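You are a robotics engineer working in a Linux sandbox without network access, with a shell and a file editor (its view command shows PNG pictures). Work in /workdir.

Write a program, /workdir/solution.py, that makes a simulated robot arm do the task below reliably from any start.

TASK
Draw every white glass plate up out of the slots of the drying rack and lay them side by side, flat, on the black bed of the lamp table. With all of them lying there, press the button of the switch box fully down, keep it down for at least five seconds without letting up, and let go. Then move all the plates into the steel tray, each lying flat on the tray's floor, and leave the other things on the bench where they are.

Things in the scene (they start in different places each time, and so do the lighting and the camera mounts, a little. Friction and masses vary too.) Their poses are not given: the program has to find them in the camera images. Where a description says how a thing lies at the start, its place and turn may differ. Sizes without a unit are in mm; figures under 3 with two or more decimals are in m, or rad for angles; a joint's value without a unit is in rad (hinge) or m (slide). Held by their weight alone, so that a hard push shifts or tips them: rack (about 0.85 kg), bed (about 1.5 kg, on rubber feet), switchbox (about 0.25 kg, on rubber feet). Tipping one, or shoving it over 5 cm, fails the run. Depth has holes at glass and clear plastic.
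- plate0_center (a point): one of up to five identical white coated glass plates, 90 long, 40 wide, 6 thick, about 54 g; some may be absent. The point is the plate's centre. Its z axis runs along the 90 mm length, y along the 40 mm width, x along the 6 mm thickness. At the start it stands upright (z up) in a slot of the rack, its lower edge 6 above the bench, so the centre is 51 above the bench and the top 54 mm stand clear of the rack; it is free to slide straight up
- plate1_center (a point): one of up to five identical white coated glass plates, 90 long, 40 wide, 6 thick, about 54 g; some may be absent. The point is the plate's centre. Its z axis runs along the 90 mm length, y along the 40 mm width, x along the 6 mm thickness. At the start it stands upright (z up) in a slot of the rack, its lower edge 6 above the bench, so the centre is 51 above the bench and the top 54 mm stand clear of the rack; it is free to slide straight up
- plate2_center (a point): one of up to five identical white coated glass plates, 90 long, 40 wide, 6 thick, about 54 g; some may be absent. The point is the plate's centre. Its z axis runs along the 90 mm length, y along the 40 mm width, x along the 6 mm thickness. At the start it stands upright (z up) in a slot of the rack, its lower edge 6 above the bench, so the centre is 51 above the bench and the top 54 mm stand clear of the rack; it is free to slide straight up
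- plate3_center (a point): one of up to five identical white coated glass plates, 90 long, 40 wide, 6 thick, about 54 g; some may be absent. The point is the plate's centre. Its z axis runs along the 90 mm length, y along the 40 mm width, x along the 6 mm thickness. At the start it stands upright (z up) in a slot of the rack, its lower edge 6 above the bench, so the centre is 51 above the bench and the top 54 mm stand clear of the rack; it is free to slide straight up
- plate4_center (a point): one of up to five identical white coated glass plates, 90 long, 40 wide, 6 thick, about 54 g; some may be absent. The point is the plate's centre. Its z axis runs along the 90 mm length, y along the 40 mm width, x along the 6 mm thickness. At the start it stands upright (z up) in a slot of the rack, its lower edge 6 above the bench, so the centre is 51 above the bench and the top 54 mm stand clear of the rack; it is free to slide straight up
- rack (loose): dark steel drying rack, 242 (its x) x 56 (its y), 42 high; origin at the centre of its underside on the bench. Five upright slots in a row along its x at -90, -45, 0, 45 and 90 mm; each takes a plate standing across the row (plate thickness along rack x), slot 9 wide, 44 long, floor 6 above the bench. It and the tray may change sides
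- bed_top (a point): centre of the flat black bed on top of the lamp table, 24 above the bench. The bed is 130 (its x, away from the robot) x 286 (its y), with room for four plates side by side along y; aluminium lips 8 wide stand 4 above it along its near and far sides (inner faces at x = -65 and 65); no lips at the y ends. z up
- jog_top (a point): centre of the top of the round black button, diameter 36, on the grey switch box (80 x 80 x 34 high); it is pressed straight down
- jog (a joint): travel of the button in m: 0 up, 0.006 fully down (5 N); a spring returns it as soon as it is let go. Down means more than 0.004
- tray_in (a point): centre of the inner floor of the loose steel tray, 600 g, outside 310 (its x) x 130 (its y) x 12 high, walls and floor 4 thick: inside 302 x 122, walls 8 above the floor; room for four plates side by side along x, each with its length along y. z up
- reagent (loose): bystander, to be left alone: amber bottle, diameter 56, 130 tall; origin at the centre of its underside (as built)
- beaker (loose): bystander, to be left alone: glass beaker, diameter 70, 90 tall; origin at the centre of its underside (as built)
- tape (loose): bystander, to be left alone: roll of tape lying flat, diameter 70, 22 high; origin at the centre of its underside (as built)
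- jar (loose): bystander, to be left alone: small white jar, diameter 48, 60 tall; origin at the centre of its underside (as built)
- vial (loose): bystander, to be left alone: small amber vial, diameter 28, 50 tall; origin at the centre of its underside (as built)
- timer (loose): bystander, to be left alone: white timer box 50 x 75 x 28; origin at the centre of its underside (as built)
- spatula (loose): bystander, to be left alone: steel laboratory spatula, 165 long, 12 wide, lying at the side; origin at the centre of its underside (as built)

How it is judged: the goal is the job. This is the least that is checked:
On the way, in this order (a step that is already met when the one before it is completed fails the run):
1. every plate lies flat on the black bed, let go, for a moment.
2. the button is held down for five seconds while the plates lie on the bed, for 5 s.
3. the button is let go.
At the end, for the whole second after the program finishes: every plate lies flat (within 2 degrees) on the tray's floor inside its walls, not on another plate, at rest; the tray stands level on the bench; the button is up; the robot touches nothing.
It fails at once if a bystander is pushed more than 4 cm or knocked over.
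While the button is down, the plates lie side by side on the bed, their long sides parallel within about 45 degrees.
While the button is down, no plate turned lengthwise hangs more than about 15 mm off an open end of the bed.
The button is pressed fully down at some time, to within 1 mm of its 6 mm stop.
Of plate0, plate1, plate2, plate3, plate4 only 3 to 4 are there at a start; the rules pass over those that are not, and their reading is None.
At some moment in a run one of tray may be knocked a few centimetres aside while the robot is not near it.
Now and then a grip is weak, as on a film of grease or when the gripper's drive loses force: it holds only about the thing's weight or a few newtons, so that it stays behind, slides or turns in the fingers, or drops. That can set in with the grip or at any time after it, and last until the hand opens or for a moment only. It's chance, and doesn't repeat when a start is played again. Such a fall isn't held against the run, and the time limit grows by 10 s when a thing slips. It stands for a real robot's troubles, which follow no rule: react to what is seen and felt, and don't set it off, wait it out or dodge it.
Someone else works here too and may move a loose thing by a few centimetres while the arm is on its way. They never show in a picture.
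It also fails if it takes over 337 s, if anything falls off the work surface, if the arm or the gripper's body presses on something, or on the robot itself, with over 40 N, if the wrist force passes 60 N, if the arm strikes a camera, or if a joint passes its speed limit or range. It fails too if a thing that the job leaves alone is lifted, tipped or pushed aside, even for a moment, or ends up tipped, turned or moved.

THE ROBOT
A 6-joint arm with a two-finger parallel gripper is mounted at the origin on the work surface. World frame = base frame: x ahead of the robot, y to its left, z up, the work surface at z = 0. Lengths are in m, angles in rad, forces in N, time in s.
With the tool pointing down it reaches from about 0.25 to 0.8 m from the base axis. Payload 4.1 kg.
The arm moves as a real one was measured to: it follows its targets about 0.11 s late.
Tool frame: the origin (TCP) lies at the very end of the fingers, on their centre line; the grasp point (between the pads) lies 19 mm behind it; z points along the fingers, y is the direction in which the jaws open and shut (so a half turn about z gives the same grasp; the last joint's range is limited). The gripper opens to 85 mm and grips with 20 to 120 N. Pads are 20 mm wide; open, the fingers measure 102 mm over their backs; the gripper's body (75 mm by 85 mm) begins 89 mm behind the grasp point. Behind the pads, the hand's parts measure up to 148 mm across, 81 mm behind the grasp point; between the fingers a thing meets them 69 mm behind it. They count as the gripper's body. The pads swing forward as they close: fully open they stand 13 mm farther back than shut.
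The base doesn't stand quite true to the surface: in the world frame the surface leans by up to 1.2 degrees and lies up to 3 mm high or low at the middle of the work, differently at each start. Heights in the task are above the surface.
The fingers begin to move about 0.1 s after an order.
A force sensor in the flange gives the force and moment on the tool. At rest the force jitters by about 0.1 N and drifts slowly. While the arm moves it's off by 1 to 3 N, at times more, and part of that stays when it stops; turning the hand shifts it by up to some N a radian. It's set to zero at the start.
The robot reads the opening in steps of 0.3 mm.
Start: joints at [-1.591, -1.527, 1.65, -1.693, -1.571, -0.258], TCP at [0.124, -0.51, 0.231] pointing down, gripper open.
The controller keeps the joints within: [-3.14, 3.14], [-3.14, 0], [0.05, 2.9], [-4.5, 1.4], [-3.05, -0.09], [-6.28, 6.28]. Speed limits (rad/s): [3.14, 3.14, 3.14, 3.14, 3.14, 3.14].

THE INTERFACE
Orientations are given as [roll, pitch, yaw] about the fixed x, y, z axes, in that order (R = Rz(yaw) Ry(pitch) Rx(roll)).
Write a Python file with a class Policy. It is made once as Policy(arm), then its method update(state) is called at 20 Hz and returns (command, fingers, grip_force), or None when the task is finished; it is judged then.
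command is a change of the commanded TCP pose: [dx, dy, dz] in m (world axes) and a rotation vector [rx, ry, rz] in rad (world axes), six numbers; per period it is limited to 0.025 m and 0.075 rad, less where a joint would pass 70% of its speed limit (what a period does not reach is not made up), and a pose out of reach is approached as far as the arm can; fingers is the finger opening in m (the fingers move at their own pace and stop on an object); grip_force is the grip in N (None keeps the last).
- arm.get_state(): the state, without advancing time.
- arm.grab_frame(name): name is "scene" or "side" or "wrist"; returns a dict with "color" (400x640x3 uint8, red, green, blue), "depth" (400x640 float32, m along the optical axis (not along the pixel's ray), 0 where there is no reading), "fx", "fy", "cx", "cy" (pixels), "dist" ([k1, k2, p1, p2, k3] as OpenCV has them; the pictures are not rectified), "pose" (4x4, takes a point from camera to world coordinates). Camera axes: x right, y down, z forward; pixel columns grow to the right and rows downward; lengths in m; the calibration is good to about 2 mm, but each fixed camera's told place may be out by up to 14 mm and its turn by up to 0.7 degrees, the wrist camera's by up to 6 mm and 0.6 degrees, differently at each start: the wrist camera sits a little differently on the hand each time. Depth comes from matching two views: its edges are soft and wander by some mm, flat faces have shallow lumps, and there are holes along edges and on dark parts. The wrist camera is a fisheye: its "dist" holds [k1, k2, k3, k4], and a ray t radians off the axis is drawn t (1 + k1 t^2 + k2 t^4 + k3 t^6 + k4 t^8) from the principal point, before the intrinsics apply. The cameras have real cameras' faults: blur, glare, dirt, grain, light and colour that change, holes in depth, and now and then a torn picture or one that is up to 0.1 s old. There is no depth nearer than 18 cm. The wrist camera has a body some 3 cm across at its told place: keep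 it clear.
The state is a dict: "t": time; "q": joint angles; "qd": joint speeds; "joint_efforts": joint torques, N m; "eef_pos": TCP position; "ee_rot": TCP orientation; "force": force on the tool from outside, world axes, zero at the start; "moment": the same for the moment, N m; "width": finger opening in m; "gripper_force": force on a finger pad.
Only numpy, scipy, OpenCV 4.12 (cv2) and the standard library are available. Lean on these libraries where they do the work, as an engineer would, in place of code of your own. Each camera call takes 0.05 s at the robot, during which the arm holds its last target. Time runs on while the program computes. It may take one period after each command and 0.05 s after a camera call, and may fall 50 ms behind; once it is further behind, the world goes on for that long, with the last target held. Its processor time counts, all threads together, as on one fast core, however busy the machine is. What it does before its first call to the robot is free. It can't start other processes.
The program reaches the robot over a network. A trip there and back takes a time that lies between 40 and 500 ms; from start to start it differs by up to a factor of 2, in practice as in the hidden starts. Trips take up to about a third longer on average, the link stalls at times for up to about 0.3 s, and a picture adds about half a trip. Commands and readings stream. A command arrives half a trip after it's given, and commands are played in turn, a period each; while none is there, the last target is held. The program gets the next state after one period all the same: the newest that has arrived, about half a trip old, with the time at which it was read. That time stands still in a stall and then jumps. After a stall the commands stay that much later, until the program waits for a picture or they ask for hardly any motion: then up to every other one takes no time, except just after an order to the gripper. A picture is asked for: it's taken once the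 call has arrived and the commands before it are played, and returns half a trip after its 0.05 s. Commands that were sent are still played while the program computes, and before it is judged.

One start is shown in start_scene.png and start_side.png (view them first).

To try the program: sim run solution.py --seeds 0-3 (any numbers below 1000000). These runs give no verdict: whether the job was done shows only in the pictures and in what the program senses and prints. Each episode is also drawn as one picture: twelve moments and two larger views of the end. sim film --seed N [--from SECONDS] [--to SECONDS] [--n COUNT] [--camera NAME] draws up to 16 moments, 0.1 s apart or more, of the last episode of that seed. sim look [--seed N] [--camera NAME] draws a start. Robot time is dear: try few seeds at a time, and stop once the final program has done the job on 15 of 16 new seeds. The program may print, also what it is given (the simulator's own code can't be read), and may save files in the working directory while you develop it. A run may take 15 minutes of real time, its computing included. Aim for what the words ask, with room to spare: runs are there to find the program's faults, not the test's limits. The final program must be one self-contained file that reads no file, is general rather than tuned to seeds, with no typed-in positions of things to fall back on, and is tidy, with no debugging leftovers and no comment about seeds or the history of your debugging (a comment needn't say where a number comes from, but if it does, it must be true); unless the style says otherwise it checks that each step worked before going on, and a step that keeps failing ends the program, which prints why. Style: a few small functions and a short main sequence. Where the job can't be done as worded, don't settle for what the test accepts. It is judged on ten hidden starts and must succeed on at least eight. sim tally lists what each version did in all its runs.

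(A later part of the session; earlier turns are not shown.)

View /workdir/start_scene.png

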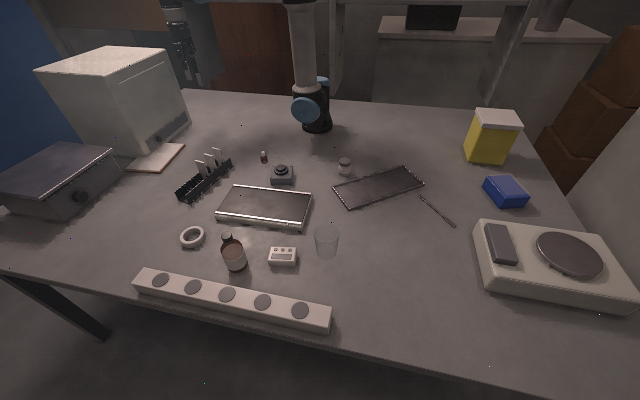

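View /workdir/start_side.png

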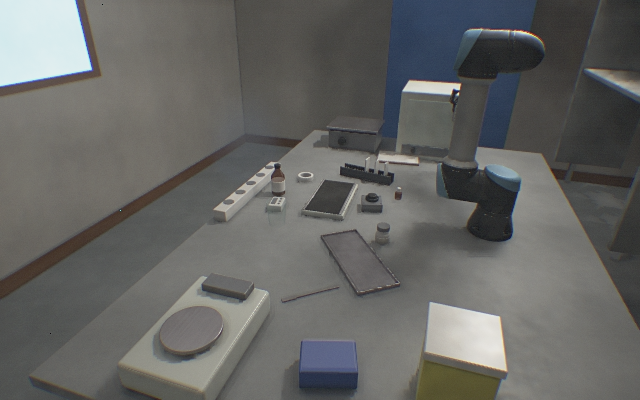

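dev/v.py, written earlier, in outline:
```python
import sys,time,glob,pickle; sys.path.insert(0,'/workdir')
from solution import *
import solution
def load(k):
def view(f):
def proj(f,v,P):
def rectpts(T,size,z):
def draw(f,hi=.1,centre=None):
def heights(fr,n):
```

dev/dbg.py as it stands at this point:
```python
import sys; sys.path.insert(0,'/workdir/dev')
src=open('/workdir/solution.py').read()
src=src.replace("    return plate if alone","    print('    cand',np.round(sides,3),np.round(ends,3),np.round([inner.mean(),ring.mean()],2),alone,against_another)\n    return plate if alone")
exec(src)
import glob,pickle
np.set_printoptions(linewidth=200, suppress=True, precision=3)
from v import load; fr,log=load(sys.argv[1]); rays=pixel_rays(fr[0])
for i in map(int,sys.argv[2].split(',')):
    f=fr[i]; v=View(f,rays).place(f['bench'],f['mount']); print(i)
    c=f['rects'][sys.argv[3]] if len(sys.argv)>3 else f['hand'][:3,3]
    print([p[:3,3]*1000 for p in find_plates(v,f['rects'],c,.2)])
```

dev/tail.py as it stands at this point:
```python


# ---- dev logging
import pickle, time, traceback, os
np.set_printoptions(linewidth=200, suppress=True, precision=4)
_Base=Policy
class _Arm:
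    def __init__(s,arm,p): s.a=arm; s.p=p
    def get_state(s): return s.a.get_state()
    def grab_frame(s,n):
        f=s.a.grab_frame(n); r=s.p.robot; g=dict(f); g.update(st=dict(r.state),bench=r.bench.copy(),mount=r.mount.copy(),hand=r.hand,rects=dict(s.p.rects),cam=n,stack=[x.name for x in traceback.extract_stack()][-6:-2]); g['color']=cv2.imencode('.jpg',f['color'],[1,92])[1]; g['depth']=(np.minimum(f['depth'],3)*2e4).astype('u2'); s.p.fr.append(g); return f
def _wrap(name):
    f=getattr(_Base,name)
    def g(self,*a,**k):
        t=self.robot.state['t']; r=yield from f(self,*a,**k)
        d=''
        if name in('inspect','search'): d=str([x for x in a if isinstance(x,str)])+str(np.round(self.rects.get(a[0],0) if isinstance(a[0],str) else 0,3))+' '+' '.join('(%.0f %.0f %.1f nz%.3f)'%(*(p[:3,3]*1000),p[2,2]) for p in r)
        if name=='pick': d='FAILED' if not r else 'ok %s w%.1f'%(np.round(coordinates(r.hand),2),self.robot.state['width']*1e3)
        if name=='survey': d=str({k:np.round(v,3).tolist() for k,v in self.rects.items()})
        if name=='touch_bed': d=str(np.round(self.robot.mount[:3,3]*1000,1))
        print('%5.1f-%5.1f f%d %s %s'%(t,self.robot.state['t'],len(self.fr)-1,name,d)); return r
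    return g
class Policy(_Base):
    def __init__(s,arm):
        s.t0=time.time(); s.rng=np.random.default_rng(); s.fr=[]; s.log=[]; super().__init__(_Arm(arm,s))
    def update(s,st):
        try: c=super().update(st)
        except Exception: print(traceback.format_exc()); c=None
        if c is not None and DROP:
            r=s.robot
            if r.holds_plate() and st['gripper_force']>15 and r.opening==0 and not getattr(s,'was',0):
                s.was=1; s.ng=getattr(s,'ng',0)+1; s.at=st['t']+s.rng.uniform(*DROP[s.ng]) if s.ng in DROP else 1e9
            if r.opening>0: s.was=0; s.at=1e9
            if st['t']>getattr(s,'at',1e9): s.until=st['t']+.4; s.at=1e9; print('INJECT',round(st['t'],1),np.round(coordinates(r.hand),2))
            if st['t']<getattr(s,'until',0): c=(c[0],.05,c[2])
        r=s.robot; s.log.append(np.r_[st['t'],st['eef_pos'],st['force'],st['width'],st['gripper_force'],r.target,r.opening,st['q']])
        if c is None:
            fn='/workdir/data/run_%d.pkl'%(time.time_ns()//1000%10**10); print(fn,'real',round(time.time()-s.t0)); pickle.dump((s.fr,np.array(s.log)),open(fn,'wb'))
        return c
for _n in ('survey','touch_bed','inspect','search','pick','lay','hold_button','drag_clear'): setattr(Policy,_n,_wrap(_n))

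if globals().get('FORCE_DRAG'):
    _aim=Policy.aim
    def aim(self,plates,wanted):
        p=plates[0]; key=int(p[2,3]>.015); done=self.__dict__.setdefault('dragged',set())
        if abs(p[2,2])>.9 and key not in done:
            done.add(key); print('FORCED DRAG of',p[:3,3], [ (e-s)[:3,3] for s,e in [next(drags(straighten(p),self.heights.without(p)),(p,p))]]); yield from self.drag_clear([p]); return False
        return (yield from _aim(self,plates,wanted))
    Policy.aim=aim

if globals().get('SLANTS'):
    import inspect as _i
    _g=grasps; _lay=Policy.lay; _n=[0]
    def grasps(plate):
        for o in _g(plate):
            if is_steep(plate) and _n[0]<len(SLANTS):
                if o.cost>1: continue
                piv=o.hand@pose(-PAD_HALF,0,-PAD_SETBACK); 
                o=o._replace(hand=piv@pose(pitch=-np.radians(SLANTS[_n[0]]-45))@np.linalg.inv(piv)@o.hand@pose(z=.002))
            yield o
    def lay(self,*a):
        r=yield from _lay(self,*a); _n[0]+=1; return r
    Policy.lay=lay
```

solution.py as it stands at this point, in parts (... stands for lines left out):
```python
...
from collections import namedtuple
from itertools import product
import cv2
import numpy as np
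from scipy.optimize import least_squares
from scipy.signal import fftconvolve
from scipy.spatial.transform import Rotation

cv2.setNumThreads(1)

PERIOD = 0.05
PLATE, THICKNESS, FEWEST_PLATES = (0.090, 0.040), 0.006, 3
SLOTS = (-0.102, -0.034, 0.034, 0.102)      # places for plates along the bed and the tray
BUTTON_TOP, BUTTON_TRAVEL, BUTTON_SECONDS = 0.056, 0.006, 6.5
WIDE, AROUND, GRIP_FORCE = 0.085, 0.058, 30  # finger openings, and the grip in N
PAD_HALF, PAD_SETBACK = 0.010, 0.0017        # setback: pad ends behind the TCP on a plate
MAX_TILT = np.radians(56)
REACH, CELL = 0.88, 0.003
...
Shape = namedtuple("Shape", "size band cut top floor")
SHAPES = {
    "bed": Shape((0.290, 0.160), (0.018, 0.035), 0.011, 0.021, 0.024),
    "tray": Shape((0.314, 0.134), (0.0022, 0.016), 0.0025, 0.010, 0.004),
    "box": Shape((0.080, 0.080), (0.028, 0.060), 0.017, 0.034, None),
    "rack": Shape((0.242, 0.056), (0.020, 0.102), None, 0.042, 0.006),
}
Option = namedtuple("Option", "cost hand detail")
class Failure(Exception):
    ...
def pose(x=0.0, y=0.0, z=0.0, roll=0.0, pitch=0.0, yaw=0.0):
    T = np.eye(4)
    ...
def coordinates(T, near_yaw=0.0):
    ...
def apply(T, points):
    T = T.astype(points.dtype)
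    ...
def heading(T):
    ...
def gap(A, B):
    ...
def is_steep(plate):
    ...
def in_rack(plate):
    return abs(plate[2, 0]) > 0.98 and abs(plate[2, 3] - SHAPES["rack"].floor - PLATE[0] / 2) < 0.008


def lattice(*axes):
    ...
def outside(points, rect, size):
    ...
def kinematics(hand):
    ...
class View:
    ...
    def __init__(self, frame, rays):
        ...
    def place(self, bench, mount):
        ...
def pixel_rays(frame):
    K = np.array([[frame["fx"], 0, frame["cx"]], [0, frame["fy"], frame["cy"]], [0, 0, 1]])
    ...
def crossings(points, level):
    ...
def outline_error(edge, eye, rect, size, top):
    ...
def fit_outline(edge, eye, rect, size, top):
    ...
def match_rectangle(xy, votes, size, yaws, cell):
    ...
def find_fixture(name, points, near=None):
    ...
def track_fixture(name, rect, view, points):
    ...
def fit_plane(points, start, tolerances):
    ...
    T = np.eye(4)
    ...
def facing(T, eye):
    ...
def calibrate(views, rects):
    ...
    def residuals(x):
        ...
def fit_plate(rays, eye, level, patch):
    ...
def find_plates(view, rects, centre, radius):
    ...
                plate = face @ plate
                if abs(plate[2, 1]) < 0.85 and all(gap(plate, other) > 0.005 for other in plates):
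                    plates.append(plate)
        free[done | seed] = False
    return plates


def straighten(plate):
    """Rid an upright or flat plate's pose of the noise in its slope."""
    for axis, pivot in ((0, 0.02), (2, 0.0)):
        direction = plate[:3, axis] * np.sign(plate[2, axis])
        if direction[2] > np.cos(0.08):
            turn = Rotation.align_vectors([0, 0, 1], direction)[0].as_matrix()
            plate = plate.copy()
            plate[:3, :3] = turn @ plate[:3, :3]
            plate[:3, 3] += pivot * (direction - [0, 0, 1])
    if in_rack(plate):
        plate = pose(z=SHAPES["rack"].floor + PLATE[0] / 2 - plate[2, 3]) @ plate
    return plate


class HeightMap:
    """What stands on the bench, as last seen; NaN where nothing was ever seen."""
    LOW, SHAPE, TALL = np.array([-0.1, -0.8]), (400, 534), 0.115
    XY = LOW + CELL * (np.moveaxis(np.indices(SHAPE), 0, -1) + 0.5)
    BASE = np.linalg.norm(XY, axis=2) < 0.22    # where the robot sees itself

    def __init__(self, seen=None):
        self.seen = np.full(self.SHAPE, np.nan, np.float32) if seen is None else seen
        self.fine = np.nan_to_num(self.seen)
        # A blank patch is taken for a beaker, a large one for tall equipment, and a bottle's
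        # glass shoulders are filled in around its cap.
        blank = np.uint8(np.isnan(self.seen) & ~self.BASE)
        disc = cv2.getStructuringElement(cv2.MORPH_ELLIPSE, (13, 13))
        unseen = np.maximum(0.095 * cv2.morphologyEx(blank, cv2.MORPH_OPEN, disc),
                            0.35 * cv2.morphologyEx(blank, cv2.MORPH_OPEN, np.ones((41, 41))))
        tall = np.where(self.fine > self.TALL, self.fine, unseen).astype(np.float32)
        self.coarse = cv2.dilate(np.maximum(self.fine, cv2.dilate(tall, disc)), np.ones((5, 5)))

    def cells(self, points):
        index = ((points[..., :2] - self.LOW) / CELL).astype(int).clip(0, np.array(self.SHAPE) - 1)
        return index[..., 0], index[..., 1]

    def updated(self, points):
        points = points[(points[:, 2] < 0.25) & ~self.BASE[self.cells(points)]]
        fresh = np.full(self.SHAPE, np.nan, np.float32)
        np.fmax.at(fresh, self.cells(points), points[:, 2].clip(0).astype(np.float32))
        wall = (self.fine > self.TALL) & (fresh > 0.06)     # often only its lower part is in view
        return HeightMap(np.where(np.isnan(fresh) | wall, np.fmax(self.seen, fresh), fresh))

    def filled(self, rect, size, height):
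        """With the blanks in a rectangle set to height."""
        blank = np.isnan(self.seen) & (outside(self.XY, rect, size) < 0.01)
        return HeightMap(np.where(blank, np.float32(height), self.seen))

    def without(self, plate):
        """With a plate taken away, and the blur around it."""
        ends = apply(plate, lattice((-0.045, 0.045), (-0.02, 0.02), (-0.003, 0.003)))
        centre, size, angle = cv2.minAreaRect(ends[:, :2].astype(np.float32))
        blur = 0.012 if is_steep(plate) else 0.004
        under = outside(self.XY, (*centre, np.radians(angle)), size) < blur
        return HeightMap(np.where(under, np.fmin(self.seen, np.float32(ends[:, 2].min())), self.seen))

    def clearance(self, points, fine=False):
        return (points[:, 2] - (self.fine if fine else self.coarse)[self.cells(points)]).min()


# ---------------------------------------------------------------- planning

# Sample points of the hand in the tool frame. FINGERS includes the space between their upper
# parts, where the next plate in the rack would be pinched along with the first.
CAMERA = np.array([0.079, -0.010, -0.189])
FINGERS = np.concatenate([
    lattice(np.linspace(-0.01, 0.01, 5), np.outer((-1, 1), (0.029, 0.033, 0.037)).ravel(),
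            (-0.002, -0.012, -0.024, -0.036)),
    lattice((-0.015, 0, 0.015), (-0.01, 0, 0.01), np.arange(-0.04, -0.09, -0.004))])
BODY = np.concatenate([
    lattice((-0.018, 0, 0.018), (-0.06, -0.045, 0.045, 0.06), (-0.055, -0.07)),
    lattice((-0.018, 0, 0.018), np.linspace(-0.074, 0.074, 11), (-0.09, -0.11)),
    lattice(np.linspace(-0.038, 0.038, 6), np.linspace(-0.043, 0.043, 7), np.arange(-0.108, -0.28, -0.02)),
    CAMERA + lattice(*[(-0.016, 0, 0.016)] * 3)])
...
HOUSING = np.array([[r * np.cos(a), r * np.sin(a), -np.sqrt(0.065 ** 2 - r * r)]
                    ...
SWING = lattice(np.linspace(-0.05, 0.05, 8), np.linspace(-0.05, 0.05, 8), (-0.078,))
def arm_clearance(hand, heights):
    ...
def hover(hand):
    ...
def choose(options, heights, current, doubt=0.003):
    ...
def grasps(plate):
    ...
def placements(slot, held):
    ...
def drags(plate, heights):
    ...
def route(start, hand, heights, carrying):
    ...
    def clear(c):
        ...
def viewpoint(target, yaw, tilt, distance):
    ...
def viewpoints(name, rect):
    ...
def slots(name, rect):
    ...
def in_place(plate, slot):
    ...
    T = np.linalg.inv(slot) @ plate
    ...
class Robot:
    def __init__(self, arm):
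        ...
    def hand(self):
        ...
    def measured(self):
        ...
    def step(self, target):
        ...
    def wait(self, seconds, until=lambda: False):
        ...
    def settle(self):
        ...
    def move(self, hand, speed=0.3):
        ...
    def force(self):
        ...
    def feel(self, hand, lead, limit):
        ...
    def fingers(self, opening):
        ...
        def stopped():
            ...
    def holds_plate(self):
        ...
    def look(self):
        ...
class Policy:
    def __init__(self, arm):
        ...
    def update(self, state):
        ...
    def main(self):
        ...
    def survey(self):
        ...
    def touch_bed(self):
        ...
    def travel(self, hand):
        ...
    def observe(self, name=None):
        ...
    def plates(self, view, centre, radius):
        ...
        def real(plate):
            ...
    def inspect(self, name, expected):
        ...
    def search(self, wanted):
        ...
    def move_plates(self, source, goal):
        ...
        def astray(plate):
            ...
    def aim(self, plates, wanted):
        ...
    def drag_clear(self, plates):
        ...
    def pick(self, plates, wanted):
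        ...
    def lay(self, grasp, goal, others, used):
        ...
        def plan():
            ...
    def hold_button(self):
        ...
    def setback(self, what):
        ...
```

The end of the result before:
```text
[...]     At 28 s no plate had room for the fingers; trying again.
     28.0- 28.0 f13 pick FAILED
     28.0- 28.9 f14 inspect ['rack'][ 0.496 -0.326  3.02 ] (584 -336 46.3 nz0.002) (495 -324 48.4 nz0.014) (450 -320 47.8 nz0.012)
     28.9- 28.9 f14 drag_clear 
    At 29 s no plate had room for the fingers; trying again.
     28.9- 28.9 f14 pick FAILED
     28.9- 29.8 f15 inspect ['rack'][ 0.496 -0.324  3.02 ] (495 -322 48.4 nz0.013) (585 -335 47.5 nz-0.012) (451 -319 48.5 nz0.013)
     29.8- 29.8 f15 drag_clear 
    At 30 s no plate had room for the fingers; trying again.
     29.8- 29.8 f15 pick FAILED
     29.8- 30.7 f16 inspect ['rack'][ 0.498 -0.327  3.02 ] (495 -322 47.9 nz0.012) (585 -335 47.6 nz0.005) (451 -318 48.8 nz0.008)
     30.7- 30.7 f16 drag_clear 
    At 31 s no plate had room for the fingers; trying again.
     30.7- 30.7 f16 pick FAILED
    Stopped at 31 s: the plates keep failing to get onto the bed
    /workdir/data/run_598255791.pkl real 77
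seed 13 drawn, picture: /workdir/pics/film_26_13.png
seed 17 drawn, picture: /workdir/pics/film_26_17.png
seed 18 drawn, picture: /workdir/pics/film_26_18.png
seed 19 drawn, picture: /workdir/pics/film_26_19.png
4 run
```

```bash
cd /workdir; export OMP_NUM_THREADS=1; python3 - <<'E'
import sys; sys.path.insert(0,'/workdir/dev')
from v import *
for k in('3552','9144','1488','5791'):
    fr,log=load(k); H=heights(fr,5); f=fr[5]; H=H.filled(f['rects']['rack'],(.242,.056),.042)
    for p in find_plates(view(f),f['rects'],f['rects']['rack'],.15):
        o=choose(grasps(straighten(p)),H.without(p),f['hand']); print(k,p[:3,3],o and (round(o.cost,2),coordinates(o.hand)))
    o=[o for o in grasps(straighten(p)) if o.cost<1][0]; piv=o.hand@pose(-PAD_HALF,0,-PAD_SETBACK); print(coordinates(o.hand),coordinates(piv@pose(pitch=-np.radians(20))@np.linalg.inv(piv)@o.hand))
E
python3 dev/dbg.py 5667 5 rack; python3 dev/dbg.py 9024 9 rack;  python3 dev/v.py 9024 9
```

View /workdir/pics/v.png

```text
3552 [ 0.463 -0.206  0.049] (np.float64(1.37), array([ 0.465, -0.204,  0.058,  3.142,  0.785,  0.343]))
3552 [ 0.378 -0.235  0.049] (np.float64(0.92), array([ 0.377, -0.236,  0.058,  3.142,  0.785, -2.779]))
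3552 [ 0.42  -0.22   0.049] (np.float64(2.28), array([ 0.423, -0.219,  0.069,  3.142,  0.698,  0.361]))
[ 0.419 -0.221  0.058  3.142  0.785 -2.781] [ 0.422 -0.22   0.056  3.142  1.134 -2.781]
9144 [0.529 0.2   0.051] (np.float64(1.16), array([0.526, 0.2  , 0.058, 3.142, 0.698, 3.02 ]))
9144 [0.44  0.213 0.051] (np.float64(1.37), array([ 0.442,  0.212,  0.058,  3.142,  0.785, -0.149]))
9144 [0.574 0.197 0.052] (np.float64(1.62), array([ 0.576,  0.195,  0.058,  3.333,  0.71 , -0.009]))
9144 [0.395 0.22  0.051] (np.float64(0.92), array([0.394, 0.22 , 0.058, 3.142, 0.785, 3.006]))
[0.394 0.22  0.058 3.142 0.785 3.006] [0.397 0.219 0.056 3.142 1.134 3.006]
1488 [ 0.509 -0.437  0.049] (np.float64(0.92), array([ 0.507, -0.438,  0.058,  3.142,  0.785,  3.044]))
1488 [ 0.419 -0.428  0.049] (np.float64(0.92), array([ 0.417, -0.428,  0.058,  3.142,  0.785,  3.048]))
1488 [ 0.554 -0.439  0.048] None
[ 0.552 -0.44   0.058  2.978  0.784  2.91 ] [ 0.556 -0.44   0.056  2.87   1.126  2.78 ]
5791 [ 0.584 -0.335  0.048] (np.float64(1.16), array([ 0.582, -0.335,  0.058,  3.142,  0.698,  3.003]))
5791 [ 0.495 -0.324  0.049] (np.float64(1.61), array([ 0.498, -0.325,  0.058,  3.142,  0.698, -0.117]))
5791 [ 0.451 -0.319  0.049] (np.float64(0.92), array([ 0.449, -0.319,  0.058,  3.142,  0.785,  3.02 ]))
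[ 0.449 -0.319  0.058  3.142  0.785  3.02 ] [ 0.452 -0.319  0.056  3.142  1.134  3.02 ]
5
    cand [0.092 0.06 ] [0.004 0.032] [0.71 0.01] True False
    cand [0.076 0.072] [0.   0.04] [0.93 0.02] True False
    cand [0.092 0.072] [0.008 0.04 ] [0.97 0.07] True False
[array([ 462.822, -205.707,   48.822]), array([ 420.541, -219.96 ,   49.622]), array([ 378.23 , -235.489,   48.946])]
9
    cand [0.084 0.088] [0.036 0.04 ] [0.92 0.02] True True
    cand [0.052 0.012] [0.024 0.004] [0.78 0.07] False False
[array([ 549.915, -233.213,   48.001])]
9 ['move_plates', 'g', 'inspect', 'observe'] [ 0.426 -0.219  0.246  3.142  0.65   3.14 ]
   plate [ 549.915 -233.213   48.001] [-1.    -0.004  0.012]
```

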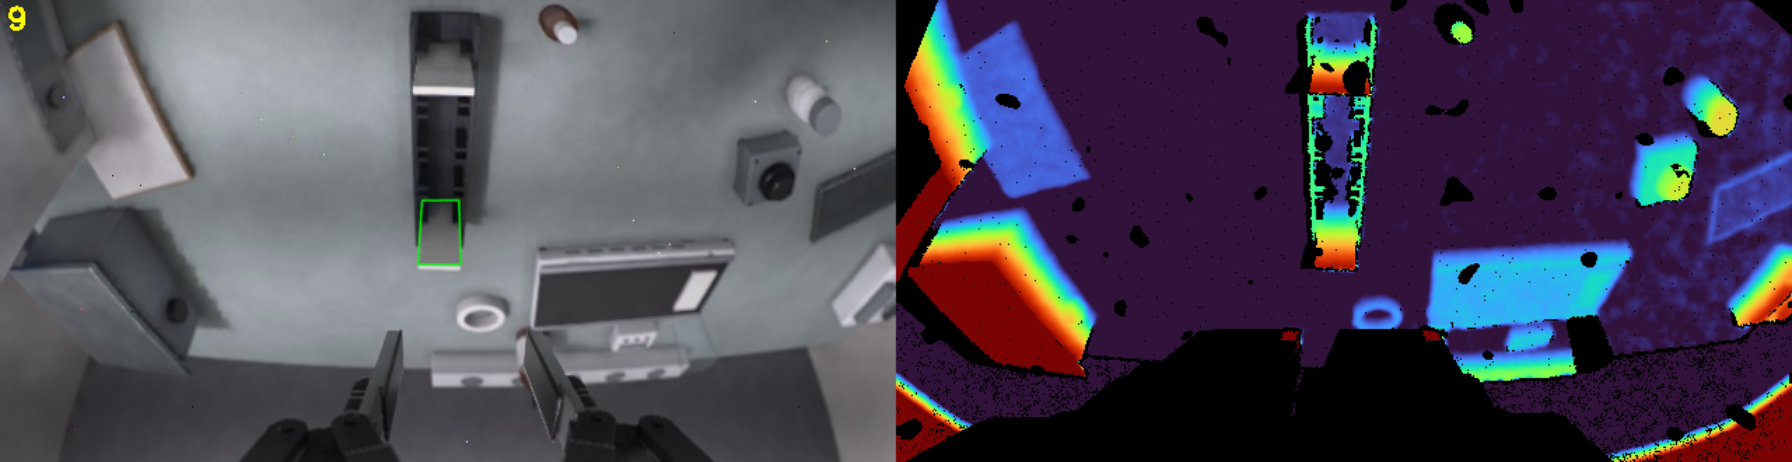

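```bash
cd /workdir; python3 - <<'E'
s=open('solution.py').read()
def rep(a,b):
    global s
    assert s.count(a)==1,(s.count(a),a); s=s.replace(a,b)
a=s.index("def straighten"); b=s.index("class HeightMap")
s=s[:a]+'''def straighten(plate):
    """Rid a plate's pose of noise if it stands in the rack or lies flat."""
    upright = in_rack(plate)
    if not upright and abs(plate[2, 2]) < np.cos(0.06):
        return plate
    axis = plate[:3, 0 if upright else 2]
    axis = axis * np.sign(axis[2])
    plate = plate.copy()
    plate[:3, :3] = Rotation.align_vectors([0, 0, 1], axis)[0].as_matrix() @ plate[:3, :3]
    if upright:     # keep its upper part, which was seen best, where it is
        plate[:3, 3] = *(plate[:2, 3] + 0.025 * axis[:2]), UPRIGHT_CENTRE
    return plate


'''+s[b:]
rep('abs(plate[2, 3] - SHAPES["rack"].floor - PLATE[0] / 2) < 0.008','abs(plate[2, 3] - UPRIGHT_CENTRE) < 0.008')
rep("PLATE, THICKNESS, FEWEST_PLATES = (0.090, 0.040), 0.006, 3","PLATE, THICKNESS, UPRIGHT_CENTRE, FEWEST_PLATES = (0.090, 0.040), 0.006, 0.051, 3")
rep("lattice((-0.015, 0, 0.015), (-0.01, 0, 0.01)","lattice((-0.02, 0, 0.02), (-0.01, 0, 0.01)")
open('solution.py','w').write(s)
s=open('dev/tail.py').read()
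s=s.replace("pitch=-np.radians(SLANTS","pitch=np.radians(SLANTS")
open('dev/tail.py','w').write(s)
E
export OMP_NUM_THREADS=1; python3 - <<'E'
import sys; sys.path.insert(0,'/workdir/dev')
exec(open('/workdir/solution.py').read()+"\nDROP=None;SLANTS=(65,85)\n"+open('/workdir/dev/tail.py').read())
from v import load,heights,view
fr,log=load('1488'); H=heights(fr,5); f=fr[5]; H=H.filled(f['rects']['rack'],(.242,.056),.042)
for n in (0,1):
  _n[0]=n
  for p in find_plates(view(f),f['rects'],f['rects']['rack'],.15):
    o=choose(grasps(straighten(p)),H.without(p),f['hand']); print(p[:3,3],o and (round(o.cost,2),coordinates(o.hand)))
    if o:
        q=choose(placements(slots('bed',f['rects']['bed'])[3],np.linalg.inv(o.hand)@o.detail),H,o.hand,.008); print([np.round(coordinates(w),3).tolist() for w in q.detail])
E
```

```text
[ 0.509 -0.437  0.049] (np.float64(0.93), array([ 0.505, -0.438,  0.058,  3.142,  0.436,  3.044]))
[[0.658, 0.072, 0.041, 3.142, -0.934, -0.045], [0.657, 0.072, 0.031, 3.142, -0.934, -0.045]]
[ 0.419 -0.428  0.049] (np.float64(0.93), array([ 0.416, -0.428,  0.058,  3.142,  0.436,  3.048]))
[[0.658, 0.072, 0.041, 3.142, -0.934, -0.045], [0.657, 0.072, 0.031, 3.142, -0.934, -0.045]]
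[ 0.554 -0.439  0.048] (np.float64(3.37), array([ 0.557, -0.442,  0.058,  3.142,  0.436, -0.115]))
[[0.658, 0.072, 0.041, 3.142, -0.934, -0.045], [0.657, 0.072, 0.031, 3.142, -0.934, -0.045]]
[ 0.509 -0.437  0.049] (np.float64(0.98), array([ 0.503, -0.437,  0.061,  3.142,  0.087,  3.044]))
[[0.666, 0.072, 0.063, 3.142, -0.884, -0.045], [0.661, 0.072, 0.053, 3.142, -0.884, -0.045], [0.657, 0.072, 0.043, 3.142, -0.884, -0.045], [0.656, 0.072, 0.032, 3.142, -0.884, -0.045]]
[ 0.419 -0.428  0.049] (np.float64(0.98), array([ 0.414, -0.428,  0.061,  3.142,  0.087,  3.048]))
[[0.666, 0.072, 0.063, 3.142, -0.884, -0.045], [0.661, 0.072, 0.053, 3.142, -0.884, -0.045], [0.657, 0.072, 0.043, 3.142, -0.884, -0.045], [0.656, 0.072, 0.032, 3.142, -0.884, -0.045]]
[ 0.554 -0.439  0.048] (np.float64(0.98), array([ 0.548, -0.441,  0.061,  3.142,  0.087,  3.026]))
[[0.666, 0.072, 0.063, 3.142, -0.884, -0.045], [0.661, 0.072, 0.053, 3.142, -0.884, -0.045], [0.657, 0.072, 0.043, 3.142, -0.884, -0.045], [0.656, 0.072, 0.032, 3.142, -0.884, -0.045]]
```

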